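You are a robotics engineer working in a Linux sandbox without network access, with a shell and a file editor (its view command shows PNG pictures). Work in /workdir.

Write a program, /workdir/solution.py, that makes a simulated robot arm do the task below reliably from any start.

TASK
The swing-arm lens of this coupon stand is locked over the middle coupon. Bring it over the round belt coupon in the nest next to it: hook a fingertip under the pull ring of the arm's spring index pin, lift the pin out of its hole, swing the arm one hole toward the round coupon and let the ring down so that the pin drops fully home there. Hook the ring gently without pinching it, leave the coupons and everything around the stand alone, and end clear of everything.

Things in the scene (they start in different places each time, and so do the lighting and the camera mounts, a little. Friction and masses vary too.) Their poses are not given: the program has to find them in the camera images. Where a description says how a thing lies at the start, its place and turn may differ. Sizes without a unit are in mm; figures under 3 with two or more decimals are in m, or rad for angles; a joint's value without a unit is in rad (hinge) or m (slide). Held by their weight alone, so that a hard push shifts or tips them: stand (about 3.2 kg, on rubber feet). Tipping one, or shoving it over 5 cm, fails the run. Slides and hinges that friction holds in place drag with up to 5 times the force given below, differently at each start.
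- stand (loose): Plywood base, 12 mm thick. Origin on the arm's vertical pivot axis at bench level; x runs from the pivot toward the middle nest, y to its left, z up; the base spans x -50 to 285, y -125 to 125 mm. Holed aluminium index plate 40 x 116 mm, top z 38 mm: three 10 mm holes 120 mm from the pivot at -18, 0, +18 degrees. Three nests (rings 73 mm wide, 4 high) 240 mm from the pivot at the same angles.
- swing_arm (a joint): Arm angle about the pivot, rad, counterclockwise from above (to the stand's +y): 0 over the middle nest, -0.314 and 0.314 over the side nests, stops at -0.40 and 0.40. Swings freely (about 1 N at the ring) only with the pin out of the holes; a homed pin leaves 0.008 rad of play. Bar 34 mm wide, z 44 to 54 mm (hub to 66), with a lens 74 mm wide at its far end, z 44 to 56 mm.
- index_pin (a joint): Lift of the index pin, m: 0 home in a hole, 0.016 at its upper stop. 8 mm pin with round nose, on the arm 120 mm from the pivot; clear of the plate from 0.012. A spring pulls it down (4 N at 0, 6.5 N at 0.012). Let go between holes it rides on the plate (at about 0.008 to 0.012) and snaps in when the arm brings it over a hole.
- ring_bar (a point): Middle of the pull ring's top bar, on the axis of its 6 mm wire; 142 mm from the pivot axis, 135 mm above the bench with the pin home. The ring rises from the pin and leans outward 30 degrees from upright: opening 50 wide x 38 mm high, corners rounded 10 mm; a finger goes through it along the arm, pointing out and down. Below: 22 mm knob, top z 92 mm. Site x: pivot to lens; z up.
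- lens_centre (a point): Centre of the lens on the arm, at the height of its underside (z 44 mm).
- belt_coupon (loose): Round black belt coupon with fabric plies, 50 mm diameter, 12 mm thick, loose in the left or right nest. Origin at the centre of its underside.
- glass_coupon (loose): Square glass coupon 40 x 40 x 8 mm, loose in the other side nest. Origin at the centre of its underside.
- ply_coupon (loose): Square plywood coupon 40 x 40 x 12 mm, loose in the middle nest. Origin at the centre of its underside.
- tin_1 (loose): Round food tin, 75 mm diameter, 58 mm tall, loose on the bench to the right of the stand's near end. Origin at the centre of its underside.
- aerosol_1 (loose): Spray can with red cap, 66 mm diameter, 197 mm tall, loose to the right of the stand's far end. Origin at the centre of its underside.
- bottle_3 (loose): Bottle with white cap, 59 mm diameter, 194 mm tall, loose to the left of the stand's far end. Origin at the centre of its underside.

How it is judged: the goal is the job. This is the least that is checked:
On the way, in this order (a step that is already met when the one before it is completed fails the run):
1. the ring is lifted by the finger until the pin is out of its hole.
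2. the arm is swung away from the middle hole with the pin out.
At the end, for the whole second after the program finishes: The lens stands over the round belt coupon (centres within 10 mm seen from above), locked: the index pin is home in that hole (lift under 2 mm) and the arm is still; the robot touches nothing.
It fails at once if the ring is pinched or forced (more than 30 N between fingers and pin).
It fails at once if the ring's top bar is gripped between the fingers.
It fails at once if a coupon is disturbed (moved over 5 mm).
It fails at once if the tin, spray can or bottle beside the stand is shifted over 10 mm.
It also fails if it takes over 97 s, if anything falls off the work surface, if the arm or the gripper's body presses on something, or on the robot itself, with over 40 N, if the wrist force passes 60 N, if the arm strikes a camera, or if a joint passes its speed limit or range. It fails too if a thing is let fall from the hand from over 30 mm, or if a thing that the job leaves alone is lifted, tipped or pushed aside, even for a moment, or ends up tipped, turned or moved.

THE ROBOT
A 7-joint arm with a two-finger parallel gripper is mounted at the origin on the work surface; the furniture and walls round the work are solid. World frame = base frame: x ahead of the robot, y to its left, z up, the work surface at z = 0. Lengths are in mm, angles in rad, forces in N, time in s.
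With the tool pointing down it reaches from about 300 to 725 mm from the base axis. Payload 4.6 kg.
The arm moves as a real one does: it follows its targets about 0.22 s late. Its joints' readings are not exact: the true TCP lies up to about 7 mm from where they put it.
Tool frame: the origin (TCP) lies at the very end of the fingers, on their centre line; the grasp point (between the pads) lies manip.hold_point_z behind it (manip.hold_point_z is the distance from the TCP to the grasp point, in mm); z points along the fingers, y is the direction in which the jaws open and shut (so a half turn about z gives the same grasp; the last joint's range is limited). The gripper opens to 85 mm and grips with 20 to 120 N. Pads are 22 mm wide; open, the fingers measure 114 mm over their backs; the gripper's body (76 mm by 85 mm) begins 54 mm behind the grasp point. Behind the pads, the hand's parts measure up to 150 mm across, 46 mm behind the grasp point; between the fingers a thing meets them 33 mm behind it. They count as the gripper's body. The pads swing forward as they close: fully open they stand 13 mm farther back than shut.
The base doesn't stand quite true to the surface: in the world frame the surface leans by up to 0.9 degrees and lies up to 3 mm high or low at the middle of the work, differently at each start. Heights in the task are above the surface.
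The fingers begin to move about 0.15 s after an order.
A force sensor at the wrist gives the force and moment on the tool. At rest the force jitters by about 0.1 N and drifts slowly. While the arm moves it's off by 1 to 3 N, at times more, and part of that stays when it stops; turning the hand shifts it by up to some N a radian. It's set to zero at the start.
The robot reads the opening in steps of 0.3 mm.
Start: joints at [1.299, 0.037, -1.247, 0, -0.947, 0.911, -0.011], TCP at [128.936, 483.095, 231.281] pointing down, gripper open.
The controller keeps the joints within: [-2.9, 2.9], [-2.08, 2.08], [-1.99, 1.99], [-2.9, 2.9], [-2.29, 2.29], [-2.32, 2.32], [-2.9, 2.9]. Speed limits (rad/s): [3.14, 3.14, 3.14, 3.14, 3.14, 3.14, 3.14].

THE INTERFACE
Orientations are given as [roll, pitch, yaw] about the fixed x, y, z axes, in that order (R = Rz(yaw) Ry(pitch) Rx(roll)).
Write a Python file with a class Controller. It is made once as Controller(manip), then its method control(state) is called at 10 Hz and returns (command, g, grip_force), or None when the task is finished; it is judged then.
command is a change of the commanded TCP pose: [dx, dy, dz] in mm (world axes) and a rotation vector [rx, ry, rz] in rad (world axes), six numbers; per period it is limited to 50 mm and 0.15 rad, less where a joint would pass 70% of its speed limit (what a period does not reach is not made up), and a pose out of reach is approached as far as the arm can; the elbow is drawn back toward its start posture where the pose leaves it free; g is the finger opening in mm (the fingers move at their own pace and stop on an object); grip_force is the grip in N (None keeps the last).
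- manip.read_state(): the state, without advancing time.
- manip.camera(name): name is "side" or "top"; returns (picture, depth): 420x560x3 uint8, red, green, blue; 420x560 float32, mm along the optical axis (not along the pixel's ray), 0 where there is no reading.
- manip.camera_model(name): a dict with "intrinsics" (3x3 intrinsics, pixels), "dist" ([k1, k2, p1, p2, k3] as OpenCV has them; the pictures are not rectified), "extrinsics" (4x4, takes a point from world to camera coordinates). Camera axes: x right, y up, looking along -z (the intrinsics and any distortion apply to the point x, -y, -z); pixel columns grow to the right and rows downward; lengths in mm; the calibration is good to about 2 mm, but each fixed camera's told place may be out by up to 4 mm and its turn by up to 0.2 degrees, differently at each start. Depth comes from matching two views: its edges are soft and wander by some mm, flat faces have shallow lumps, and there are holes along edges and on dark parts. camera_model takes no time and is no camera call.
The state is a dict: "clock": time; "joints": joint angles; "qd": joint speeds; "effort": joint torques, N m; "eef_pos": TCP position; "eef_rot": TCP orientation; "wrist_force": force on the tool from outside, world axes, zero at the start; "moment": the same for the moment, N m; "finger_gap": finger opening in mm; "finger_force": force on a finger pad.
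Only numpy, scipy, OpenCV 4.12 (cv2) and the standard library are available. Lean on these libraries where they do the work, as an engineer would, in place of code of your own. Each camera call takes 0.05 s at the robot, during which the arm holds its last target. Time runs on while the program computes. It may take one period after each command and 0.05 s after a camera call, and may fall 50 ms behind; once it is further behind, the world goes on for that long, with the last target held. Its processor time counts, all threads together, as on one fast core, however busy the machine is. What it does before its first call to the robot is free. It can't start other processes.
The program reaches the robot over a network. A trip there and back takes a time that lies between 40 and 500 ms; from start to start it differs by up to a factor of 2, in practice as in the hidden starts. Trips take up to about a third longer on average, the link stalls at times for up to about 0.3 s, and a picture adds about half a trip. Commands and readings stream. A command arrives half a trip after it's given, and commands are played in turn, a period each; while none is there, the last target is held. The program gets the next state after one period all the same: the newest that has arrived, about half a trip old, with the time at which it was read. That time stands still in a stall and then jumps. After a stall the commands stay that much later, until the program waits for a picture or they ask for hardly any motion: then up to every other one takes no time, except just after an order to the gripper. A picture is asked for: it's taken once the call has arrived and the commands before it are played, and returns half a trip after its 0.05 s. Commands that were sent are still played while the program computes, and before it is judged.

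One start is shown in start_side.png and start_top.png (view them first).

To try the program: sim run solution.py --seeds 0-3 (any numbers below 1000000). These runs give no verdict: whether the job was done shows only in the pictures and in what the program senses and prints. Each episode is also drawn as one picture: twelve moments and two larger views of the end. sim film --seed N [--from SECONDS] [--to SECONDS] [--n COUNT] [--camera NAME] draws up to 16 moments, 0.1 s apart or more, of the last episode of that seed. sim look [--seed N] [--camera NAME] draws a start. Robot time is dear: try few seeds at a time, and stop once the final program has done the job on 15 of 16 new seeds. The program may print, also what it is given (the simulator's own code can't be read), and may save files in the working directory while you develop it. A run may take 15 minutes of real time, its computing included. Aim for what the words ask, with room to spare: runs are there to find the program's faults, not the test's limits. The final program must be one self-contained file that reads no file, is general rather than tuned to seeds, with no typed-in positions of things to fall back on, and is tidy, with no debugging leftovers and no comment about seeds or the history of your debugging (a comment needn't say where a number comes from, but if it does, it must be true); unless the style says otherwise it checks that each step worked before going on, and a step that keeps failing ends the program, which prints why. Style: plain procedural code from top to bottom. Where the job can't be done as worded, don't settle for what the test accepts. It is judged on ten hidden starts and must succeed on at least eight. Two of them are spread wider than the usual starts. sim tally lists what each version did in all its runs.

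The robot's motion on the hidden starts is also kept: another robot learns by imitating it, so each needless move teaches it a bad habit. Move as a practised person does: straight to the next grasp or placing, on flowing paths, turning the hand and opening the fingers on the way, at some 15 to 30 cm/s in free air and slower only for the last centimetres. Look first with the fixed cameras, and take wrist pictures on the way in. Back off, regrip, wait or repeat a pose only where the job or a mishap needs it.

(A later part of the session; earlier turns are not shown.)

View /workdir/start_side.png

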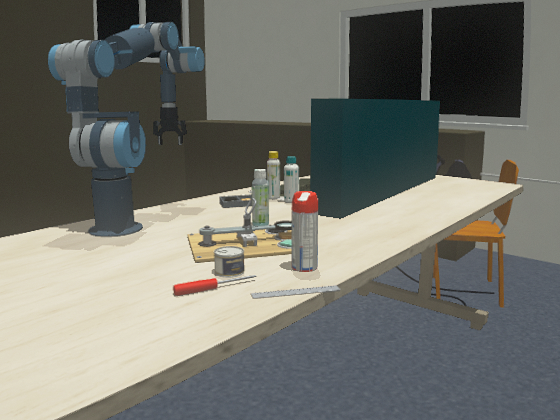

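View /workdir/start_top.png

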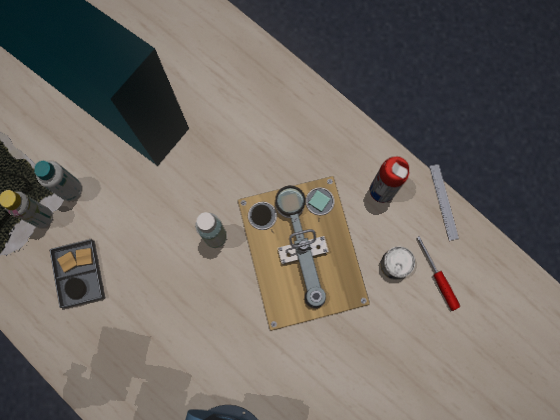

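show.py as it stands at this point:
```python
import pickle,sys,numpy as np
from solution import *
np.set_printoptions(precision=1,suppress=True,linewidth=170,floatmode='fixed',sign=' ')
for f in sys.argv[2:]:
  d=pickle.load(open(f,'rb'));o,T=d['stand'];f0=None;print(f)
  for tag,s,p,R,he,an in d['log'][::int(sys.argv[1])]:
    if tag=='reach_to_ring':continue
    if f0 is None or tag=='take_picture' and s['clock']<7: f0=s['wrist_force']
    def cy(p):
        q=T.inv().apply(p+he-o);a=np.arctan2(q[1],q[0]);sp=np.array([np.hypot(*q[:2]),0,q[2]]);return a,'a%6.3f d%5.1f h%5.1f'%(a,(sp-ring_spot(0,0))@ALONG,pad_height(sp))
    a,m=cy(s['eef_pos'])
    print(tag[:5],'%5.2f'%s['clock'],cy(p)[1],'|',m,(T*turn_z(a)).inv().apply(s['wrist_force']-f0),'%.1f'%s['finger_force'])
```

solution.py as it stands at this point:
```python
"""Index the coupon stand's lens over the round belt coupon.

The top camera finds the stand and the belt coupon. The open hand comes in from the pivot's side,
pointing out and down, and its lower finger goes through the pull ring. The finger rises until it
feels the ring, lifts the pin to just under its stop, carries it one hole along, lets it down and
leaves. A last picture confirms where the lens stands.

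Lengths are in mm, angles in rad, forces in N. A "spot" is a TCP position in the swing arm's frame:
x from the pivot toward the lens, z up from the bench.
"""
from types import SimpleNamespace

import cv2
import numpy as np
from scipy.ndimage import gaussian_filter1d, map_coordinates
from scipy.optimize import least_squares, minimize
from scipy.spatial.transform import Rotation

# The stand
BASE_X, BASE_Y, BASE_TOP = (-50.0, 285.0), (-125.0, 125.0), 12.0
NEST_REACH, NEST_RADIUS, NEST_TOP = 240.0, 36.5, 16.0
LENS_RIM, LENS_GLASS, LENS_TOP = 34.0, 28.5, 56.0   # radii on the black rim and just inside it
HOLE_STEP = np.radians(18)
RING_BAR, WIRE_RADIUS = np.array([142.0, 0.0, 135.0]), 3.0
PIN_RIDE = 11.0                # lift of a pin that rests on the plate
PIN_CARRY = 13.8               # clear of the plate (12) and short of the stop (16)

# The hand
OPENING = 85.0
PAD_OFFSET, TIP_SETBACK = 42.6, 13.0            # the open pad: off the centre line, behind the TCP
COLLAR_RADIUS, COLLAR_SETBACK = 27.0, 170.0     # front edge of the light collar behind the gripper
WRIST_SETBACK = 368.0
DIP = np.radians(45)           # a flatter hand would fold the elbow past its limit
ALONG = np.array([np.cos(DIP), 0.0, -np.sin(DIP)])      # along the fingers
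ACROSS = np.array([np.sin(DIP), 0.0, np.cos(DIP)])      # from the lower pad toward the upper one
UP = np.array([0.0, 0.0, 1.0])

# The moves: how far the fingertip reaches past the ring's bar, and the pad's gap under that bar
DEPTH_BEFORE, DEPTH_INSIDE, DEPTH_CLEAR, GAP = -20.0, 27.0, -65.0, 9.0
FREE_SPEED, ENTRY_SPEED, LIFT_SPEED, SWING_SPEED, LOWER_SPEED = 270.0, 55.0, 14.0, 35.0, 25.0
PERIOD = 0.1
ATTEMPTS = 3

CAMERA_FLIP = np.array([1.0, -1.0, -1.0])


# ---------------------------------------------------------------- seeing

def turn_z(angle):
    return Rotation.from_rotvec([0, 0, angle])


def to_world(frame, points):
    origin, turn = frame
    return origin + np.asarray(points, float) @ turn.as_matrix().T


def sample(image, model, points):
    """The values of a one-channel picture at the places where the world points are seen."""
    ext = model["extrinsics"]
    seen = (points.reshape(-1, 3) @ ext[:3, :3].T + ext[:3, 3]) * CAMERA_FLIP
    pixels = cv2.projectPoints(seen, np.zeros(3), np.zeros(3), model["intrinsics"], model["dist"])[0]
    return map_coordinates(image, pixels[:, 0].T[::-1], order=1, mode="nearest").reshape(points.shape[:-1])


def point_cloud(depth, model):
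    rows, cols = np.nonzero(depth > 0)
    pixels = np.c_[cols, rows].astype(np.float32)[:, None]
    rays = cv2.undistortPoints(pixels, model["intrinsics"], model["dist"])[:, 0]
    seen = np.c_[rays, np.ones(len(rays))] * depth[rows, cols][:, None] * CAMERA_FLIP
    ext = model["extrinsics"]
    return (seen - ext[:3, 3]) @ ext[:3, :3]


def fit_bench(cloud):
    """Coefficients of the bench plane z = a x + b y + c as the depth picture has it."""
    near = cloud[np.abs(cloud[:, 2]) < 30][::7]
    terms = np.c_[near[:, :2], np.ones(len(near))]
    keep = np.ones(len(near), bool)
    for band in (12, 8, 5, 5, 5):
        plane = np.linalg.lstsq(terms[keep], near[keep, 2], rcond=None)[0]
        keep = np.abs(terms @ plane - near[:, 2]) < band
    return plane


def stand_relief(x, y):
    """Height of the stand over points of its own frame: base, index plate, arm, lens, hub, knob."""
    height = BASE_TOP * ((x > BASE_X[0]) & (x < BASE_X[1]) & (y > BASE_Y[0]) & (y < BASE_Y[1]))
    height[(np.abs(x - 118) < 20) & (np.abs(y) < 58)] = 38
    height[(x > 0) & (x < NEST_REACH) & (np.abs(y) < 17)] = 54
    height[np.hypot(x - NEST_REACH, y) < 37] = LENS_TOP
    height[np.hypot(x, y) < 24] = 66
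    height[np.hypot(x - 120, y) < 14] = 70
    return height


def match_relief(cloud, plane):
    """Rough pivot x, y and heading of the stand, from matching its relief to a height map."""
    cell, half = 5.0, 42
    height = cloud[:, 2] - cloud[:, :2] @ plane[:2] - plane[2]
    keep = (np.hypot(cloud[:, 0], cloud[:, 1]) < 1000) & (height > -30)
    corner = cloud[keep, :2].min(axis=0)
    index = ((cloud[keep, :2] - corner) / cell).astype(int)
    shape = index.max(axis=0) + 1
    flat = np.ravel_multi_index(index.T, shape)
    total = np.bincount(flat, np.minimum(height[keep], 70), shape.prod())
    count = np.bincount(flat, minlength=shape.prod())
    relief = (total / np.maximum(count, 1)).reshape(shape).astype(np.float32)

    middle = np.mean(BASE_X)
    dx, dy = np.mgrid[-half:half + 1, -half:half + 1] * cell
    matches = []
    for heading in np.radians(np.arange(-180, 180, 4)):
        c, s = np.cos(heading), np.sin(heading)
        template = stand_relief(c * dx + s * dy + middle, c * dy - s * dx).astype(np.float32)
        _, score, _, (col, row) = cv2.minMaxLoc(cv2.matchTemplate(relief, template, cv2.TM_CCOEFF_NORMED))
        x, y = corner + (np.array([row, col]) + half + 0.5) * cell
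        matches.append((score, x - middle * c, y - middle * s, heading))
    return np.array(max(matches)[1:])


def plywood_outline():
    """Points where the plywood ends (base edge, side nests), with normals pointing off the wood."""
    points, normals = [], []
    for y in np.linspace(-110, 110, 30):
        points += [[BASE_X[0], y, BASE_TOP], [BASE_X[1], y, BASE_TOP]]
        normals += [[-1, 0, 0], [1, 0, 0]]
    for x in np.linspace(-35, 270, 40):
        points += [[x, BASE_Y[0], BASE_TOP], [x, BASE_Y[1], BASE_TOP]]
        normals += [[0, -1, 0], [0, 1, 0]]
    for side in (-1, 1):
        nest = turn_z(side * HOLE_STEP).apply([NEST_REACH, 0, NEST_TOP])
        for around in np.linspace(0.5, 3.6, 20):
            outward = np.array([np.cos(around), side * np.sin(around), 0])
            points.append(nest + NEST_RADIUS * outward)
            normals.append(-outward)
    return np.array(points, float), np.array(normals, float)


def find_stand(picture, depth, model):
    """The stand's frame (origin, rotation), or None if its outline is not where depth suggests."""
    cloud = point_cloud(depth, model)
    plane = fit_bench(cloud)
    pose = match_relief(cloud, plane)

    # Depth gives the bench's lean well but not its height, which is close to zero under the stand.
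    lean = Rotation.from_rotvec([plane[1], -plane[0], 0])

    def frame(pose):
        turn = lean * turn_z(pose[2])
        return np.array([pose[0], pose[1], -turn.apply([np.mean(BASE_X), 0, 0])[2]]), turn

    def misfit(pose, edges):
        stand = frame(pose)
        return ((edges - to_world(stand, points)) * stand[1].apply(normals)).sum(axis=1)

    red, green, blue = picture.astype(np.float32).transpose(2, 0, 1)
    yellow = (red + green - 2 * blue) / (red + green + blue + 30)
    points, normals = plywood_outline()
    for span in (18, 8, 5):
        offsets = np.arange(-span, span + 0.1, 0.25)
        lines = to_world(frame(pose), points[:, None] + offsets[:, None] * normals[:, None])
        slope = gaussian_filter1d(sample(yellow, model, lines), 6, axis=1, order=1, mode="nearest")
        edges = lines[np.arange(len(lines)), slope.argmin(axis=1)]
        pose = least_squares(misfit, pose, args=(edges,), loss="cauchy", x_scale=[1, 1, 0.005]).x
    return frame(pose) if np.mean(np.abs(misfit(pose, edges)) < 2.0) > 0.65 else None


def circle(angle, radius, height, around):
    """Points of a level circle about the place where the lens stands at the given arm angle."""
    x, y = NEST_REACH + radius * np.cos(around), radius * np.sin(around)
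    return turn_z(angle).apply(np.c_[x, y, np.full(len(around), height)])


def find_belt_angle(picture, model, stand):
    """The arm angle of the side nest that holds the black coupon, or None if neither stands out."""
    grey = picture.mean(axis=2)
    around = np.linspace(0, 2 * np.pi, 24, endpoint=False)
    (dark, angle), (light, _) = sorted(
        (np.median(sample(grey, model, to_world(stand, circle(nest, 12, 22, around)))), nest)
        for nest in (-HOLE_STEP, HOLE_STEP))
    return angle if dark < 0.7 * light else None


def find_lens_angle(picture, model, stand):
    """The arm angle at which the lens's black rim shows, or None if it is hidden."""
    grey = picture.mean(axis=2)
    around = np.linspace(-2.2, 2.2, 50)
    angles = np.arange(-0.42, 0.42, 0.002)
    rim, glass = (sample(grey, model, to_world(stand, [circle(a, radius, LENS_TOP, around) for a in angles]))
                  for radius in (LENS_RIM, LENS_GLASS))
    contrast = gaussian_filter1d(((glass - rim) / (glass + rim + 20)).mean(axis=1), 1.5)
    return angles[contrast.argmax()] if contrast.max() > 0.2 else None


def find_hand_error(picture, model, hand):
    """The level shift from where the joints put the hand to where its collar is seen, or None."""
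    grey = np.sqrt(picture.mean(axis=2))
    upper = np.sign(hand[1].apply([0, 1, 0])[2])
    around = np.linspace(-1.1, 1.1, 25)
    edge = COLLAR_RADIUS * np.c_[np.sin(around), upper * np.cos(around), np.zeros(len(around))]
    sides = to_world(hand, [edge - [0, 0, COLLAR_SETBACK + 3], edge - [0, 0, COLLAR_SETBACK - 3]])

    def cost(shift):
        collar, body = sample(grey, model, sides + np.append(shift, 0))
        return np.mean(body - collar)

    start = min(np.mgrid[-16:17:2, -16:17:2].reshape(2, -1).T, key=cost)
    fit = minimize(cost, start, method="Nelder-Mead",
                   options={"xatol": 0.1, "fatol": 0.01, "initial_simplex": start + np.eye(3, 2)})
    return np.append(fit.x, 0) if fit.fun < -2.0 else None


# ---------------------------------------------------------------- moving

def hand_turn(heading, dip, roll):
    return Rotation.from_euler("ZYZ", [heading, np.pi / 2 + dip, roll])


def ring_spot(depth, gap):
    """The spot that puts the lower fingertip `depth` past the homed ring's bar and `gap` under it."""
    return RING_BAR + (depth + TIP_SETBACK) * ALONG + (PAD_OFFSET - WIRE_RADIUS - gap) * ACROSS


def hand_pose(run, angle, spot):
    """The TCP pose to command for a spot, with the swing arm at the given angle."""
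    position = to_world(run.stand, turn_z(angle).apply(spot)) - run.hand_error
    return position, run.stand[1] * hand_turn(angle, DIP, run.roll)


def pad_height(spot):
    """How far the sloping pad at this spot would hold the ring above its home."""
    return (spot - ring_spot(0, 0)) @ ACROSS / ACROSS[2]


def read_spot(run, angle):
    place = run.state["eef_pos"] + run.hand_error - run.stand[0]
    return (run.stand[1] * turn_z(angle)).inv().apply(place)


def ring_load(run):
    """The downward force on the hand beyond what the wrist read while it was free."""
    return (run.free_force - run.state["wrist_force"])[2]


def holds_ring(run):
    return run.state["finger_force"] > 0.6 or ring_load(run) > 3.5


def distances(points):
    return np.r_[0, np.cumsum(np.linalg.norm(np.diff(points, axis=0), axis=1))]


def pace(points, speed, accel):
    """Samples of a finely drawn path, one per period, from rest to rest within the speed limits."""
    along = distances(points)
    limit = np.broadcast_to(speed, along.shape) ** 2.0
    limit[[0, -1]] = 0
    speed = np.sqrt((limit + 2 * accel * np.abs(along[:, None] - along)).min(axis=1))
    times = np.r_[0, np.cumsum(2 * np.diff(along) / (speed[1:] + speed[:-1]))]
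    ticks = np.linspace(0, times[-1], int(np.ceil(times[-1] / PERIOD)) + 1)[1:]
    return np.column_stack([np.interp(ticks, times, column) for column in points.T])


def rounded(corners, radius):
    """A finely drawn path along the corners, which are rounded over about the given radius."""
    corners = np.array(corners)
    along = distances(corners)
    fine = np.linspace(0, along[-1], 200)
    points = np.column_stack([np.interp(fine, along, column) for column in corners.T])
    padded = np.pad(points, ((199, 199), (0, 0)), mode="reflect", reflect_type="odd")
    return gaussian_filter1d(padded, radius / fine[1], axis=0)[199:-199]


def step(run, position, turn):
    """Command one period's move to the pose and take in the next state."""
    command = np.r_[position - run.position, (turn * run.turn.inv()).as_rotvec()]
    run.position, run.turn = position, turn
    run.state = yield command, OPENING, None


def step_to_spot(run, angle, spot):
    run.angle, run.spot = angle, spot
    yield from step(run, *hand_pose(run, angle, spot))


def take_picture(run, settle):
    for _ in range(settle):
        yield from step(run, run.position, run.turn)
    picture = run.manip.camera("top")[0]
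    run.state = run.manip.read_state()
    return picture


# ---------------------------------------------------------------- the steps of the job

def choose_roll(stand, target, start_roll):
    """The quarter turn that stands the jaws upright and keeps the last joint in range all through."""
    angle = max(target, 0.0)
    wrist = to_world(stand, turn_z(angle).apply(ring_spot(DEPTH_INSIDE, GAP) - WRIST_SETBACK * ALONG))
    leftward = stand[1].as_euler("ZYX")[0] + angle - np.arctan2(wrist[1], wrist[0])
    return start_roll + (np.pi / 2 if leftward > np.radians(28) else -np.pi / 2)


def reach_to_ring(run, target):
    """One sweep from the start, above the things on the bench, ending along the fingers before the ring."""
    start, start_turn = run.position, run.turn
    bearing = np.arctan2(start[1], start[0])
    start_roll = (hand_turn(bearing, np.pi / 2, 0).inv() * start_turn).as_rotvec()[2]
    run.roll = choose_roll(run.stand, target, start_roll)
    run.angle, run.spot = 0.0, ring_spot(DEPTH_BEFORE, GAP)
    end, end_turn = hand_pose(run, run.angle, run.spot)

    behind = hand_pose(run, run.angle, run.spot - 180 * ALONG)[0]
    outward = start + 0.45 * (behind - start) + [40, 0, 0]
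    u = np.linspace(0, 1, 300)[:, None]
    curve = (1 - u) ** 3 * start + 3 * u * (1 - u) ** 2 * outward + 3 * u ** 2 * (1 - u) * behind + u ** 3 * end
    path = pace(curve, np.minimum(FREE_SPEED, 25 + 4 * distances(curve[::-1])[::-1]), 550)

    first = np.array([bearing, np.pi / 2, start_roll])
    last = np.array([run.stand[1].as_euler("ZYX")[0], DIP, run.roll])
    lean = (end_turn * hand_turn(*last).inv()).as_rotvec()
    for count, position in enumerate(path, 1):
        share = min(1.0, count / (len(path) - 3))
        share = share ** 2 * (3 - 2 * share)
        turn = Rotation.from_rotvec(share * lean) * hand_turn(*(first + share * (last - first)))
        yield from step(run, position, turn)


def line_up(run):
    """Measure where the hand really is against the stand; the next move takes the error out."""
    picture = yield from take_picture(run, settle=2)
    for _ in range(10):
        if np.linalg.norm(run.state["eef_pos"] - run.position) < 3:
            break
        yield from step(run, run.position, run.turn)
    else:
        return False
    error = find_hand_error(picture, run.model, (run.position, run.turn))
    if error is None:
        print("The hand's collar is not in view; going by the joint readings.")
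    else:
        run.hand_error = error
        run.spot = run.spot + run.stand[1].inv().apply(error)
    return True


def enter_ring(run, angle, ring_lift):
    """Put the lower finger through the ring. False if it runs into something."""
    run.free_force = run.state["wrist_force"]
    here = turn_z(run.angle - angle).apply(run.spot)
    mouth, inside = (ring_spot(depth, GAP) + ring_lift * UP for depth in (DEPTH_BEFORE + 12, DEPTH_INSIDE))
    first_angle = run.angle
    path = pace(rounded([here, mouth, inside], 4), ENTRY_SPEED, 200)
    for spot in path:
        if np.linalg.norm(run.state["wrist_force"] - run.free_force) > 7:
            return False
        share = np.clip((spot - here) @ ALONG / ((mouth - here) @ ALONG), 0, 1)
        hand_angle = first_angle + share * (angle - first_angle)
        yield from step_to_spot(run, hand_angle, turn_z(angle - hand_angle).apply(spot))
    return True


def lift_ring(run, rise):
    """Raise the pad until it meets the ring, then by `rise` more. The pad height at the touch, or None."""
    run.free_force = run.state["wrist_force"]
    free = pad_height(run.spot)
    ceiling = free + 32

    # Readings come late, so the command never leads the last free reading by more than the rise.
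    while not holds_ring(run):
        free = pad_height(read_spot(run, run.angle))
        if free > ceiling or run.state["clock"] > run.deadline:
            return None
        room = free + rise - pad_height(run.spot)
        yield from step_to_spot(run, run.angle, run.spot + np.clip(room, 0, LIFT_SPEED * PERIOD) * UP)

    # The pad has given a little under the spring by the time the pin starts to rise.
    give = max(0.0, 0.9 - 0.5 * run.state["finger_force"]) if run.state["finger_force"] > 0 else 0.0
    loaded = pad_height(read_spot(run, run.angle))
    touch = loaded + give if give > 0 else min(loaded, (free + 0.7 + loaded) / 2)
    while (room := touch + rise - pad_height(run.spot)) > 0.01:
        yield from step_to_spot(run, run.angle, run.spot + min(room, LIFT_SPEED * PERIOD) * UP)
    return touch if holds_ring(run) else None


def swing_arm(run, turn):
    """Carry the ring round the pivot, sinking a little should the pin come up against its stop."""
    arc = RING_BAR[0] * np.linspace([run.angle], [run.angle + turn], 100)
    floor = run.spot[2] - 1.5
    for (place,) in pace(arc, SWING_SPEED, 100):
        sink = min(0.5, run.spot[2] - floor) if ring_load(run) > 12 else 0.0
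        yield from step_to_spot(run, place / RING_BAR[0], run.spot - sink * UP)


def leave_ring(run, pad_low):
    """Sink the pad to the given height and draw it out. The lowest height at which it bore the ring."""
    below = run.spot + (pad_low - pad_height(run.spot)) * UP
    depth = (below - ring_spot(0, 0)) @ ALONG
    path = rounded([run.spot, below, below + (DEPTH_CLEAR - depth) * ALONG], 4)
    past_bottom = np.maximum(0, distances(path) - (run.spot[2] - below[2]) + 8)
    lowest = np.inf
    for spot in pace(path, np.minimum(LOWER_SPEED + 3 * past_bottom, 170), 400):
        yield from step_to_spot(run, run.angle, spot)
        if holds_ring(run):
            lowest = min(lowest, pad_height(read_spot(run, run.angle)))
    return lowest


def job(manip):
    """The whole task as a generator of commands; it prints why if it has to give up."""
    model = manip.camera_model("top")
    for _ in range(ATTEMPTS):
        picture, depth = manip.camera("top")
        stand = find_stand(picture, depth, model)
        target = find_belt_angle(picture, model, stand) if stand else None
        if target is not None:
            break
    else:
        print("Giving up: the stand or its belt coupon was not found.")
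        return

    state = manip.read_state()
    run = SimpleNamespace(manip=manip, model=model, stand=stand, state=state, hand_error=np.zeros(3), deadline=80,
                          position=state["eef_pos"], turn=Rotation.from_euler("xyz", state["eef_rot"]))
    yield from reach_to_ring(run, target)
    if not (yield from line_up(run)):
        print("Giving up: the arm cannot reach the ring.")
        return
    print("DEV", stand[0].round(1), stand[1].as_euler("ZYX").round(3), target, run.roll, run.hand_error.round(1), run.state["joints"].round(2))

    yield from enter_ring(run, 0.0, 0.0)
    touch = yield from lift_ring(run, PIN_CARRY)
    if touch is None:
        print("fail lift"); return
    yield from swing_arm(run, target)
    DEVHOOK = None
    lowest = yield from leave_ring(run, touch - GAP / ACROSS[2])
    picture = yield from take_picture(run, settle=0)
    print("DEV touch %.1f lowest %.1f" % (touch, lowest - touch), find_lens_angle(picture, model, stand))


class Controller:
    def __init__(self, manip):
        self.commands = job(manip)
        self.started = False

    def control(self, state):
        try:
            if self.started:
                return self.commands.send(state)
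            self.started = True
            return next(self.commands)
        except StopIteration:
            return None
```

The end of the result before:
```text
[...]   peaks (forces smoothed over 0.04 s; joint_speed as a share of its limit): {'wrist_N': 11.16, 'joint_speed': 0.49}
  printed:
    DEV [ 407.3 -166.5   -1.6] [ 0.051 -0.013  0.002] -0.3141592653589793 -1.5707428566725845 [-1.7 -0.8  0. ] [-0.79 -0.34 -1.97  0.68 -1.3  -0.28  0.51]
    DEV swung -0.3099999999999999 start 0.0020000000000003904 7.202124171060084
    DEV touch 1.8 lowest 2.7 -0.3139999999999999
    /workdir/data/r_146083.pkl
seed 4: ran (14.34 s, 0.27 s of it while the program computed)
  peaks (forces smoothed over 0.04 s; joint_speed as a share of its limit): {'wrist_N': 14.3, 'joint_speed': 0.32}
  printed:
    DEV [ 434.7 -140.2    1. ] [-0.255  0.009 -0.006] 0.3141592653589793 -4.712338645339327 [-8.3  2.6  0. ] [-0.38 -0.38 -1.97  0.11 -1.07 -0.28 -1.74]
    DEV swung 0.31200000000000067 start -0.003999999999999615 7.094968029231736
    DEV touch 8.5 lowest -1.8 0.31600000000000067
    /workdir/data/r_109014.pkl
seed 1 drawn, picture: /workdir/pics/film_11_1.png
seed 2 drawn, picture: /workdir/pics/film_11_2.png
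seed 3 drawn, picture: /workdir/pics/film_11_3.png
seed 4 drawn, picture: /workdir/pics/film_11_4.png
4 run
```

```bash
cd /workdir; python3 show.py 1 data/r_124387.pkl; python3 show.py 2 data/r_109014.pkl data/r_146083.pkl
```

View /workdir/pics/film_11_4.png

```text
data/r_124387.pkl
take_  4.33 a-0.000 d-20.0 h-12.7 | a 0.006 d-36.8 h-15.8 [ 0.0  0.0  0.0] 0.0
take_  4.44 a-0.000 d-20.0 h-12.7 | a 0.003 d-28.7 h-14.0 [ 0.0  0.0  0.0] 0.0
enter  4.88 a 0.018 d-19.3 h-13.1 | a 0.021 d-20.6 h-12.9 [-0.1 -0.1  0.4] 0.0
enter  4.98 a 0.014 d-16.7 h-13.0 | a 0.021 d-20.5 h-12.9 [-0.2 -0.1 -0.1] 0.0
enter  5.08 a 0.007 d-12.4 h-12.9 | a 0.021 d-20.3 h-12.9 [-0.2 -0.1  0.2] 0.0
enter  5.18 a 0.002 d -7.2 h-12.8 | a 0.020 d-19.9 h-12.9 [-0.2 -0.1  0.1] 0.0
enter  5.26 a 0.000 d -2.0 h-12.7 | a 0.018 d-19.0 h-13.0 [-0.2  0.2  0.6] 0.0
enter  5.38 a 0.000 d  3.2 h-12.7 | a 0.015 d-16.0 h-12.8 [-0.6  0.5  0.2] 0.0
enter  5.47 a-0.000 d  8.4 h-12.7 | a 0.011 d-12.5 h-12.6 [-0.4 -0.0  0.4] 0.0
enter  5.58 a 0.000 d 13.7 h-12.7 | a 0.006 d -7.1 h-12.5 [-1.1  0.4  0.8] 0.0
enter  5.67 a 0.000 d 18.9 h-12.7 | a 0.001 d -2.5 h-12.6 [-0.1 -0.1  0.2] 0.0
enter  5.78 a 0.000 d 23.4 h-12.7 | a-0.002 d  3.0 h-12.5 [-0.3  0.1  0.7] 0.0
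enter  5.88 a 0.000 d 26.1 h-12.7 | a-0.002 d  8.2 h-12.5 [ 0.3 -0.6  0.3] 0.0
enter  5.98 a 0.000 d 27.0 h-12.7 | a-0.001 d 13.4 h-12.5 [-0.2  0.1  0.3] 0.0
lift_  6.07 a 0.000 d 26.0 h-11.3 | a-0.000 d 17.5 h-12.5 [-0.6 -0.0  0.7] 0.0
lift_  6.18 a-0.000 d 25.0 h -9.9 | a 0.000 d 22.1 h-12.5 [-0.3  0.3  0.2] 0.0
lift_  6.28 a 0.000 d 24.0 h -8.5 | a 0.001 d 24.5 h-12.6 [ 0.0 -0.4  0.1] 0.0
lift_  6.38 a 0.000 d 23.0 h -7.1 | a 0.001 d 25.6 h-11.9 [-0.2 -0.1  0.1] 0.0
lift_  6.47 a 0.000 d 22.1 h -5.7 | a 0.002 d 25.4 h-10.2 [-0.1  0.1  0.4] 0.0
lift_  6.58 a-0.000 d 21.1 h -4.3 | a 0.002 d 25.0 h -8.9 [-0.1 -0.2 -0.1] 0.0
lift_  6.64 a-0.000 d 20.1 h -2.9 | a 0.001 d 24.6 h -8.2 [-0.3 -0.2  0.1] 0.0
lift_  6.78 a 0.000 d 19.1 h -1.5 | a 0.001 d 23.3 h -6.9 [-0.2  0.2 -0.0] 0.0
lift_  6.87 a 0.000 d 18.1 h -0.1 | a 0.001 d 22.3 h -5.7 [ 0.1 -0.0  0.5] 0.0
lift_  6.98 a-0.000 d 17.1 h  1.3 | a 0.001 d 21.1 h -4.1 [ 0.0 -0.1  0.3] 0.0
lift_  7.07 a 0.000 d 16.1 h  2.7 | a 0.001 d 20.3 h -3.0 [-0.1 -0.1  0.2] 0.0
lift_  7.18 a 0.000 d 15.1 h  4.1 | a 0.001 d 19.1 h -1.4 [-0.3 -0.1  0.4] 0.0
lift_  7.28 a 0.000 d 14.1 h  5.5 | a 0.001 d 18.1 h -0.0 [-0.4 -0.2  0.4] 0.0
lift_  7.38 a 0.000 d 13.1 h  6.9 | a 0.001 d 17.1 h  1.4 [-0.2  0.0  0.1] 0.0
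lift_  7.48 a-0.000 d 12.2 h  8.3 | a 0.001 d 16.1 h  2.7 [-0.1  0.0  0.1] 0.0
lift_  7.58 a 0.000 d 11.2 h  9.7 | a 0.001 d 15.1 h  4.1 [ 0.0  0.1  0.4] 0.0
lift_  7.67 a-0.000 d 10.2 h 11.1 | a 0.001 d 14.3 h  5.1 [-0.1 -0.4 -2.9] 1.2
lift_  7.78 a-0.000 d  9.2 h 12.5 | a 0.002 d 13.4 h  5.3 [-0.6 -0.0 -4.9] 1.8
lift_  7.87 a-0.000 d  8.2 h 13.9 | a 0.002 d 12.5 h  6.7 [-1.7 -0.1 -4.9] 2.1
lift_  7.98 a 0.000 d  7.2 h 15.3 | a 0.002 d 11.3 h  8.5 [-2.2  0.0 -5.1] 2.6
lift_  8.08 a-0.000 d  6.2 h 16.7 | a 0.002 d 10.3 h 10.0 [-3.0  0.3 -5.3] 2.9
lift_  8.18 a 0.000 d  5.2 h 18.1 | a 0.002 d  9.3 h 11.5 [-3.3 -0.3 -5.7] 3.3
lift_  8.28 a-0.000 d  4.4 h 19.2 | a 0.002 d  8.4 h 12.9 [-4.1 -0.0 -6.1] 3.5
swing  8.38 a-0.003 d  4.4 h 19.2 | a 0.002 d  7.3 h 14.5 [-4.6  0.2 -6.2] 3.9
swing  8.47 a-0.013 d  4.4 h 19.2 | a 0.002 d  6.4 h 15.8 [-4.5  0.3 -6.5] 4.1
swing  8.58 a-0.029 d  4.4 h 19.2 | a 0.002 d  5.4 h 17.3 [-5.3  0.4 -7.2] 4.4
swing  8.65 a-0.051 d  4.4 h 19.2 | a 0.001 d  5.0 h 17.9 [-5.2  0.6 -7.1] 4.4
swing  8.76 a-0.075 d  4.4 h 19.2 | a-0.001 d  4.6 h 18.3 [-4.6  2.9 -7.3] 4.1
swing  8.88 a-0.098 d  4.4 h 19.2 | a-0.010 d  4.4 h 18.2 [-2.1  3.4 -7.1] 3.2
swing  8.97 a-0.122 d  4.4 h 19.2 | a-0.023 d  4.3 h 18.2 [-1.3  3.4 -7.3] 2.9
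swing  9.08 a-0.145 d  4.4 h 19.2 | a-0.046 d  4.3 h 17.9 [-0.9  3.4 -7.0] 2.8
swing  9.16 a-0.169 d  4.4 h 19.2 | a-0.063 d  4.2 h 17.8 [-0.6  3.1 -7.5] 2.8
swing  9.28 a-0.192 d  4.4 h 19.2 | a-0.090 d  4.0 h 18.1 [-0.8  3.3 -7.4] 2.9
swing  9.37 a-0.216 d  4.4 h 19.2 | a-0.112 d  3.9 h 18.3 [-1.4  3.8 -7.0] 2.9
swing  9.47 a-0.240 d  4.4 h 19.2 | a-0.135 d  3.8 h 18.7 [-3.6  3.6 -7.1] 3.8
swing  9.58 a-0.263 d  4.4 h 19.2 | a-0.161 d  3.7 h 19.4 [-8.3  3.3 -7.4] 5.6
swing  9.62 a-0.285 d  4.4 h 19.2 | a-0.169 d  3.7 h 19.6 [-9.8  3.2 -7.4] 6.0
swing  9.78 a-0.301 d  4.4 h 19.2 | a-0.207 d  3.6 h 19.7 [-10.8   2.9  -7.2] 6.3
swing  9.87 a-0.311 d  4.4 h 19.2 | a-0.227 d  3.6 h 19.7 [-11.4   3.6  -7.3] 6.5
swing  9.98 a-0.314 d  4.4 h 19.2 | a-0.251 d  3.6 h 19.7 [-12.2   3.3  -6.8] 6.8
take_ 10.07 a-0.314 d  4.4 h 19.2 | a-0.267 d  3.6 h 19.7 [-12.4   3.1  -7.0] 7.0
take_ 10.18 a-0.314 d  4.4 h 19.2 | a-0.286 d  3.6 h 20.0 [-11.4   2.7  -7.3] 6.6
take_ 10.28 a-0.314 d  4.4 h 19.2 | a-0.297 d  3.6 h 20.5 [-11.4   3.2  -7.5] 6.7
take_ 10.38 a-0.314 d  4.4 h 19.2 | a-0.304 d  3.5 h 20.6 [-12.0   3.2  -7.1] 6.7
leave 10.93 a-0.314 d  5.6 h 17.6 | a-0.309 d  3.5 h 20.6 [-11.4   3.2  -7.1] 6.7
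leave 10.99 a-0.314 d  7.3 h 15.1 | a-0.309 d  3.5 h 20.6 [-11.2   3.4  -7.2] 6.7
leave 11.13 a-0.314 d  9.1 h 12.6 | a-0.309 d  3.6 h 20.5 [-11.0   3.3  -7.2] 6.5
leave 11.23 a-0.314 d 10.8 h 10.2 | a-0.310 d  3.9 h 19.4 [-7.5  3.2 -7.0] 5.1
leave 11.31 a-0.314 d 12.6 h  7.7 | a-0.311 d  4.6 h 18.4 [-7.0  3.1 -6.3] 4.9
leave 11.40 a-0.314 d 14.3 h  5.2 | a-0.311 d  5.9 h 16.8 [-7.2  3.2 -6.1] 4.9
leave 11.53 a-0.314 d 16.0 h  2.7 | a-0.311 d  7.8 h 14.1 [-7.7  3.3 -5.8] 4.8
leave 11.63 a-0.314 d 17.8 h  0.2 | a-0.311 d  9.4 h 11.9 [-8.6  3.4 -5.1] 4.7
leave 11.71 a-0.314 d 19.8 h -3.0 | a-0.311 d 10.7 h 10.2 [-8.8  3.6 -4.1] 4.7
leave 11.83 a-0.314 d 18.7 h -6.9 | a-0.311 d 12.8 h  7.3 [-9.1  3.3 -3.1] 4.6
leave 11.93 a-0.314 d 13.2 h -7.3 | a-0.310 d 14.3 h  6.1 [-5.6  0.1  0.8] 2.0
leave 12.03 a-0.314 d  5.9 h -7.3 | a-0.310 d 16.2 h  5.2 [ 0.3 -0.2  0.6] 0.0
leave 12.13 a-0.314 d -4.1 h -7.3 | a-0.310 d 17.5 h  1.4 [ 0.2  0.1 -0.2] 0.0
leave 12.22 a-0.314 d-17.4 h -7.3 | a-0.311 d 17.0 h -2.7 [ 0.5 -0.1  0.1] 0.0
leave 12.33 a-0.314 d-33.7 h -7.3 | a-0.313 d 12.3 h -5.5 [ 0.3  0.0  0.0] 0.0
leave 12.43 a-0.314 d-47.4 h -7.3 | a-0.314 d  6.0 h -5.8 [-0.2  0.3  0.1] 0.0
leave 12.53 a-0.314 d-57.2 h -7.3 | a-0.314 d -3.5 h -6.0 [ 0.8 -0.7 -0.3] 0.0
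leave 12.62 a-0.314 d-63.0 h -7.3 | a-0.313 d-15.9 h -5.9 [ 0.3 -1.0  0.5] 0.0
leave 12.72 a-0.314 d-65.0 h -7.3 | a-0.311 d-29.7 h -5.2 [ 0.9 -0.0  1.0] 0.0
data/r_109014.pkl
take_  4.28 a-0.000 d-20.0 h-12.7 | a 0.002 d-30.7 h-14.2 [ 0.0  0.0  0.0] 0.0
enter  4.73 a 0.003 d-25.2 h-21.1 | a 0.003 d-26.7 h-21.5 [-0.4 -0.0  0.8] 0.0
enter  4.93 a 0.001 d-18.2 h-17.6 | a 0.003 d-26.0 h-21.2 [-0.5 -0.1  1.2] 0.0
enter  5.14 a 0.000 d -8.0 h-13.5 | a 0.002 d-22.8 h-19.5 [-0.6  0.3  0.8] 0.0
enter  5.33 a 0.000 d  2.7 h-12.7 | a 0.001 d-15.3 h-15.6 [-0.2 -0.5  1.0] 0.0
enter  5.53 a-0.000 d 13.3 h-12.7 | a 0.000 d -5.4 h-13.4 [-0.3 -0.2  0.3] 0.0
enter  5.73 a-0.000 d 23.3 h-12.7 | a-0.001 d  5.1 h-13.1 [ 0.1 -0.4  1.2] 0.0
enter  5.92 a-0.000 d 27.0 h-12.7 | a-0.001 d 15.2 h-12.8 [-0.4 -0.7  0.6] 0.0
lift_  6.13 a-0.000 d 25.0 h -9.9 | a-0.000 d 23.5 h-12.7 [-0.4  0.1  0.5] 0.0
lift_  6.33 a-0.000 d 23.0 h -7.1 | a 0.000 d 25.6 h-11.1 [-0.9 -0.3  0.8] 0.0
lift_  6.53 a-0.000 d 21.1 h -4.3 | a 0.001 d 24.7 h -8.3 [-0.2 -0.3  0.6] 0.0
lift_  6.72 a-0.000 d 19.1 h -1.5 | a 0.000 d 22.8 h -6.2 [-0.5 -0.0  0.7] 0.0
lift_  6.94 a-0.000 d 17.1 h  1.3 | a 0.000 d 20.5 h -3.3 [-0.3  0.1  1.0] 0.0
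lift_  7.13 a-0.000 d 15.1 h  4.1 | a 0.000 d 18.6 h -0.7 [-0.2 -0.4  0.6] 0.0
lift_  7.34 a-0.000 d 13.1 h  6.9 | a 0.000 d 16.5 h  2.2 [-0.3  0.1  0.9] 0.0
lift_  7.54 a-0.000 d 11.2 h  9.7 | a 0.000 d 14.5 h  5.0 [-0.3 -0.2  0.7] 0.0
lift_  7.74 a-0.000 d  9.2 h 12.5 | a 0.000 d 12.6 h  7.8 [-0.2 -0.3  0.5] 0.0
lift_  7.92 a-0.000 d  7.2 h 15.3 | a 0.001 d 11.0 h  8.6 [-0.8  0.1 -4.3] 1.8
lift_  8.13 a-0.000 d  5.2 h 18.1 | a 0.000 d  8.8 h 12.0 [-2.9 -0.3 -5.1] 2.8
lift_  8.33 a-0.000 d  3.2 h 20.9 | a 0.000 d  6.8 h 15.1 [-4.6  0.3 -5.4] 3.5
swing  8.53 a 0.003 d  2.3 h 22.3 | a 0.000 d  4.9 h 17.9 [-5.8 -0.3 -6.2] 4.2
swing  8.73 a 0.029 d  2.3 h 22.3 | a 0.001 d  3.0 h 20.5 [-5.3 -0.5 -6.5] 4.3
swing  8.93 a 0.075 d  2.3 h 22.3 | a 0.009 d  2.4 h 21.3 [-5.5 -1.7 -6.4] 4.4
swing  9.12 a 0.122 d  2.3 h 22.3 | a 0.040 d  2.1 h 21.6 [-5.9 -2.5 -6.0] 4.6
swing  9.34 a 0.169 d  2.3 h 22.3 | a 0.088 d  1.7 h 22.3 [-8.7 -2.2 -6.3] 5.7
swing  9.54 a 0.216 d  2.3 h 22.3 | a 0.134 d  1.6 h 22.4 [-10.7  -2.4  -6.0] 6.4
swing  9.73 a 0.263 d  2.3 h 22.3 | a 0.179 d  1.7 h 22.3 [-11.7  -2.6  -6.5] 6.8
swing  9.94 a 0.301 d  2.3 h 22.3 | a 0.227 d  1.7 h 22.5 [-10.7  -2.6  -6.6] 6.5
swing 10.14 a 0.314 d  2.3 h 22.3 | a 0.272 d  1.8 h 22.1 [-10.9  -2.3  -6.8] 6.6
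take_ 10.32 a 0.314 d  2.3 h 22.3 | a 0.300 d  1.9 h 21.8 [-11.2  -2.6  -7.3] 6.6
take_ 10.53 a 0.314 d  2.3 h 22.3 | a 0.311 d  2.0 h 21.6 [-10.7  -2.6  -6.9] 6.4
leave 11.03 a 0.314 d  5.2 h 18.2 | a 0.313 d  2.0 h 21.5 [-10.4  -2.5  -6.7] 6.3
leave 11.25 a 0.314 d  8.6 h 13.3 | a 0.315 d  2.8 h 20.3 [-9.6 -2.4 -6.5] 5.9
leave 11.45 a 0.314 d 12.1 h  8.4 | a 0.316 d  5.7 h 16.4 [-10.2  -2.0  -5.7] 6.0
leave 11.64 a 0.314 d 15.5 h  3.4 | a 0.316 d  8.9 h 11.9 [-10.8  -2.6  -5.0] 5.9
leave 11.84 a 0.314 d 16.9 h -3.8 | a 0.315 d 12.3 h  7.2 [-11.6  -2.6  -3.6] 5.8
leave 12.05 a 0.314 d  4.4 h -4.2 | a 0.312 d 15.2 h  4.9 [ 0.1 -1.0  1.1] 0.0
leave 12.25 a 0.314 d-18.1 h -4.2 | a 0.313 d 11.4 h -1.9 [ 0.5 -0.0  0.0] 0.0
leave 12.45 a 0.314 d-47.6 h -4.2 | a 0.313 d -3.8 h -2.4 [ 0.2 -0.9  0.4] 0.0
leave 12.63 a 0.314 d-63.1 h -4.2 | a 0.312 d-26.9 h -2.8 [ 0.2 -0.7  0.9] 0.0
data/r_146083.pkl
take_  4.24 a-0.000 d-20.0 h-12.7 | a 0.003 d-25.6 h-13.1 [ 0.0  0.0  0.0] 0.0
enter  4.68 a-0.003 d-17.6 h-14.0 | a-0.004 d-21.5 h-14.1 [-0.5  0.1  0.5] 0.0
enter  4.89 a-0.000 d -7.7 h-12.9 | a-0.003 d-20.0 h-13.9 [-0.4  0.4  0.2] 0.0
enter  5.09 a-0.000 d  2.9 h-12.7 | a-0.002 d-13.9 h-13.2 [-0.5 -0.5  0.5] 0.0
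enter  5.28 a 0.000 d 13.4 h-12.7 | a-0.000 d -4.7 h-12.6 [-0.4 -0.2 -0.4] 0.0
enter  5.48 a-0.000 d 23.3 h-12.7 | a 0.001 d  5.0 h-12.4 [-0.7 -0.1  0.4] 0.0
enter  5.69 a-0.000 d 27.0 h-12.7 | a 0.000 d 15.7 h-12.3 [-0.8  0.1  0.5] 0.0
lift_  5.89 a 0.000 d 25.0 h -9.9 | a 0.001 d 23.5 h-12.4 [-0.7  0.4  0.1] 0.0
lift_  6.09 a 0.000 d 23.0 h -7.1 | a 0.002 d 25.5 h-10.8 [-0.6  0.0  0.2] 0.0
lift_  6.28 a-0.000 d 21.1 h -4.3 | a-0.003 d 24.6 h -8.5 [-0.3 -0.0  0.1] 0.0
lift_  6.49 a-0.000 d 19.1 h -1.5 | a-0.001 d 22.5 h -6.0 [-0.4 -0.1  0.2] 0.0
lift_  6.70 a 0.000 d 17.1 h  1.3 | a 0.000 d 20.4 h -3.1 [-0.6  0.2  0.3] 0.0
lift_  6.89 a 0.000 d 15.1 h  4.1 | a 0.000 d 18.5 h -0.5 [-0.4 -0.3 -0.2] 0.0
lift_  7.09 a-0.000 d 13.1 h  6.9 | a 0.001 d 16.6 h  1.9 [-0.8 -0.8 -4.2] 1.8
lift_  7.29 a-0.000 d 11.2 h  9.7 | a 0.002 d 14.7 h  4.1 [-2.6 -0.7 -5.3] 2.5
lift_  7.49 a 0.000 d  9.2 h 12.5 | a 0.002 d 12.6 h  7.2 [-3.4 -0.3 -5.6] 3.1
lift_  7.69 a-0.000 d  7.2 h 15.3 | a 0.002 d 10.9 h  9.8 [-4.6 -0.0 -6.4] 3.6
swing  7.88 a-0.003 d  7.0 h 15.6 | a 0.001 d  9.0 h 12.4 [-4.9  0.1 -6.3] 4.0
swing  8.09 a-0.029 d  7.0 h 15.6 | a 0.001 d  7.4 h 14.8 [-5.4  0.8 -6.9] 4.3
swing  8.29 a-0.075 d  7.0 h 15.6 | a-0.002 d  7.0 h 15.2 [-3.5  2.5 -7.0] 3.6
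swing  8.49 a-0.122 d  7.0 h 15.6 | a-0.033 d  6.8 h 15.8 [-4.6  2.3 -7.4] 4.1
swing  8.69 a-0.169 d  7.0 h 15.6 | a-0.076 d  6.7 h 16.0 [-3.8  2.8 -7.0] 3.8
swing  8.88 a-0.216 d  7.0 h 15.6 | a-0.120 d  6.8 h 15.6 [-1.7  2.0 -7.2] 2.9
swing  9.09 a-0.263 d  7.0 h 15.6 | a-0.168 d  6.9 h 15.0 [-1.4  2.8 -6.1] 2.6
swing  9.29 a-0.301 d  7.0 h 15.6 | a-0.215 d  6.9 h 15.2 [-1.9  2.4 -4.8] 2.2
swing  9.47 a-0.314 d  7.0 h 15.6 | a-0.258 d  6.8 h 15.4 [-2.0  2.5 -3.7] 1.9
take_  9.68 a-0.314 d  7.0 h 15.6 | a-0.295 d  6.8 h 14.9 [-1.5  1.8 -6.6] 2.7
take_  9.88 a-0.314 d  7.0 h 15.6 | a-0.309 d  6.9 h 15.1 [-3.1  2.2 -6.4] 3.3
leave 10.46 a-0.314 d 10.0 h 11.4 | a-0.313 d  6.9 h 15.5 [-5.5  2.2 -6.6] 4.1
leave 10.65 a-0.314 d 13.5 h  6.4 | a-0.314 d  7.4 h 15.2 [-9.4  2.2 -6.9] 5.3
leave 10.86 a-0.314 d 17.0 h  1.4 | a-0.313 d 10.3 h 11.2 [-10.0   0.7  -5.7] 5.4
leave 11.06 a-0.314 d 20.5 h -3.6 | a-0.313 d 13.7 h  6.5 [-11.0   0.4  -4.4] 5.3
leave 11.25 a-0.314 d 20.9 h-10.7 | a-0.315 d 16.8 h  4.4 [-5.6  0.4 -0.1] 1.8
leave 11.45 a-0.314 d  7.6 h-11.0 | a-0.316 d 20.0 h  0.0 [-1.1  0.1  0.1] 0.0
leave 11.67 a-0.314 d-16.6 h-11.0 | a-0.314 d 17.5 h -8.5 [-0.3 -0.1 -0.3] 0.0
leave 11.84 a-0.314 d-47.1 h-11.0 | a-0.313 d  5.7 h -9.6 [-0.5  0.4 -0.8] 0.0
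leave 12.06 a-0.314 d-63.0 h-11.0 | a-0.313 d-20.8 h -9.6 [-0.7 -0.2 -0.1] 0.0
```

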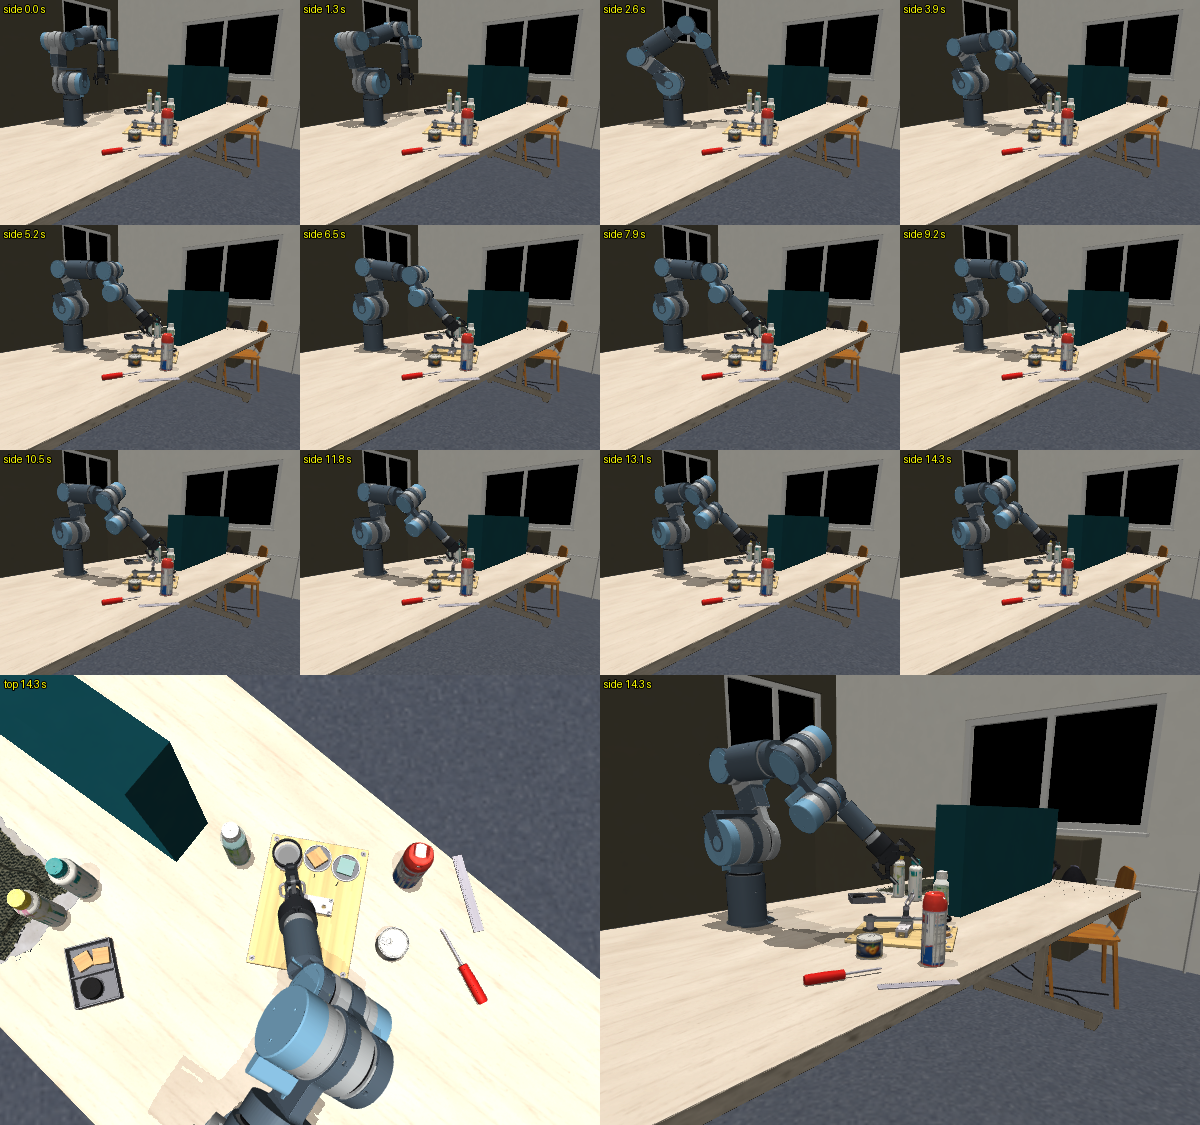

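```bash
cd /workdir; python3 - <<'E'
s=open('solution.py').read()
s=s.replace("touch = yield from lift_ring(run, PIN_CARRY)","""touch = yield from lift_ring(run, 5.0)
    d0=(run.spot-ring_spot(0,0))@ALONG+5*0.707
    print('touch',touch,'depth at touch',d0)
    out=[]
    for i in range(45):
        yield from step_to_spot(run,0.0,run.spot-0.7*ALONG)
        sp=read_spot(run,0.0); out.append((round(float((sp-ring_spot(0,0))@ALONG+pad_height(sp)*0.707),1),round(float(run.state['finger_force']),1),round(float(ring_load(run)),1)))
    print(out)
    return""")
open('dev.py','w').write(s+open('wrap.py').read().replace('data/r_','data/s_'))
E
sim run dev.py --seeds 3-4
```

```text
seed 3: ran (13.27 s, 0.17 s of it while the program computed)
  peaks (forces smoothed over 0.04 s; joint_speed as a share of its limit): {'wrist_N': 6.01, 'joint_speed': 0.49}
  printed:
    DEV [ 407.3 -166.5   -1.6] [ 0.051 -0.013  0.002] -0.3141592653589793 -1.5707428566725845 [-1.7 -0.8  0. ] [-0.79 -0.34 -1.97  0.68 -1.3  -0.28  0.51]
    touch 2.0250747080009934 depth at touch 16.56752203563041
    [(17.5, 1.9, 5.4), (17.7, 2.6, 5.7), (17.7, 2.7, 6.0), (17.6, 2.6, 6.3), (17.5, 2.2, 6.2), (16.9, 2.3, 5.8), (16.3, 2.3, 6.4), (15.5, 2.3, 6.1), (14.9, 2.3, 6.3), (14.3, 2.3, 6.2), (13.5, 2.3, 6.1), (12.6, 2.3, 6.4), (11.9, 2.2, 6.2), (11.1, 2.2, 6.2), (10.4, 2.2, 6.0), (9.7, 2.2, 6.3), (8.9, 2.2, 6.1), (8.2, 2.2, 6.1), (7.6, 2.2, 6.3), (6.8, 2.2, 6.0), (6.1, 2.2, 6.0), (5.5, 2.2, 6.1), (4.8, 2.2, 5.9), (4.1, 2.2, 6.1), (3.4, 2.2, 6.0), (2.7, 2.2, 5.8), (1.9, 2.2, 6.5), (1.3, 2.2, 6.1), (0.5, 2.2, 5.4), (0.2, 0.0, 0.2), (-0.5, 0.0, 0.3), (-1.1, 0.0, 0.1), (-1.9, 0.0, 0.4), (-2.8, 0.0, 0.3), (-3.6, 0.0, 0.5), (-4.3, 0.0, 0.6), (-5.1, 0.0, 0.4), (-5.7, 0.0, 0.6), (-6.4, 0.0, 0.5), (-7.1, 0.0, 0.4), (-7.8, 0.0, 0.4), (-8.6, 0.0, 0.3), (-9.2, 0.0, 0.3), (-9.9, 0.0, 0.6), (-10.6, 0.0, 0.4)]
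    /workdir/data/s_146083.pkl
seed 4: ran (14.17 s, 0.2 s of it while the program computed)
  peaks (forces smoothed over 0.04 s; joint_speed as a share of its limit): {'wrist_N': 6.26, 'joint_speed': 0.32}
  printed:
    DEV [ 434.7 -140.2    1. ] [-0.255  0.009 -0.006] 0.3141592653589793 -4.712338645339327 [-8.3  2.6  0. ] [-0.38 -0.38 -1.97  0.11 -1.07 -0.28 -1.74]
    touch 8.595778398581237 depth at touch 11.921332898853647
    [(17.3, 2.5, 5.0), (17.4, 2.8, 5.3), (17.4, 3.0, 5.7), (17.3, 2.7, 5.7), (17.1, 2.2, 5.9), (16.7, 2.2, 5.9), (16.3, 2.2, 5.8), (15.7, 2.2, 5.8), (14.9, 2.2, 5.6), (13.8, 2.1, 5.6), (13.0, 2.1, 5.5), (12.3, 2.1, 5.5), (11.4, 2.1, 5.2), (10.9, 2.1, 5.4), (10.0, 2.1, 5.4), (9.3, 2.1, 5.8), (8.6, 2.1, 5.5), (7.9, 2.1, 5.8), (7.2, 2.1, 5.7), (6.5, 2.1, 5.7), (5.9, 2.1, 5.9), (5.1, 2.1, 5.7), (4.5, 2.1, 5.8), (3.8, 2.1, 5.7), (3.0, 2.1, 5.7), (2.3, 2.1, 5.7), (1.6, 2.1, 5.7), (0.9, 2.0, 5.5), (0.2, 2.0, 5.3), (-0.6, 2.0, 5.4), (-0.7, 0.0, -0.2), (-1.1, 0.0, -0.1), (-2.0, 0.0, 0.1), (-2.8, 0.0, 0.1), (-3.6, 0.0, -0.0), (-4.5, 0.0, -0.1), (-5.2, 0.0, -0.6), (-6.1, 0.0, 0.1), (-6.8, 0.0, -0.1), (-7.5, 0.0, 0.1), (-8.2, 0.0, -0.2), (-8.9, 0.0, -0.1), (-9.6, 0.0, -0.0), (-10.3, 0.0, -0.2), (-11.0, 0.0, -0.1)]
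    /workdir/data/s_109014.pkl
seed 3 drawn, picture: /workdir/pics/film_13_3.png
seed 4 drawn, picture: /workdir/pics/film_13_4.png
2 run
```

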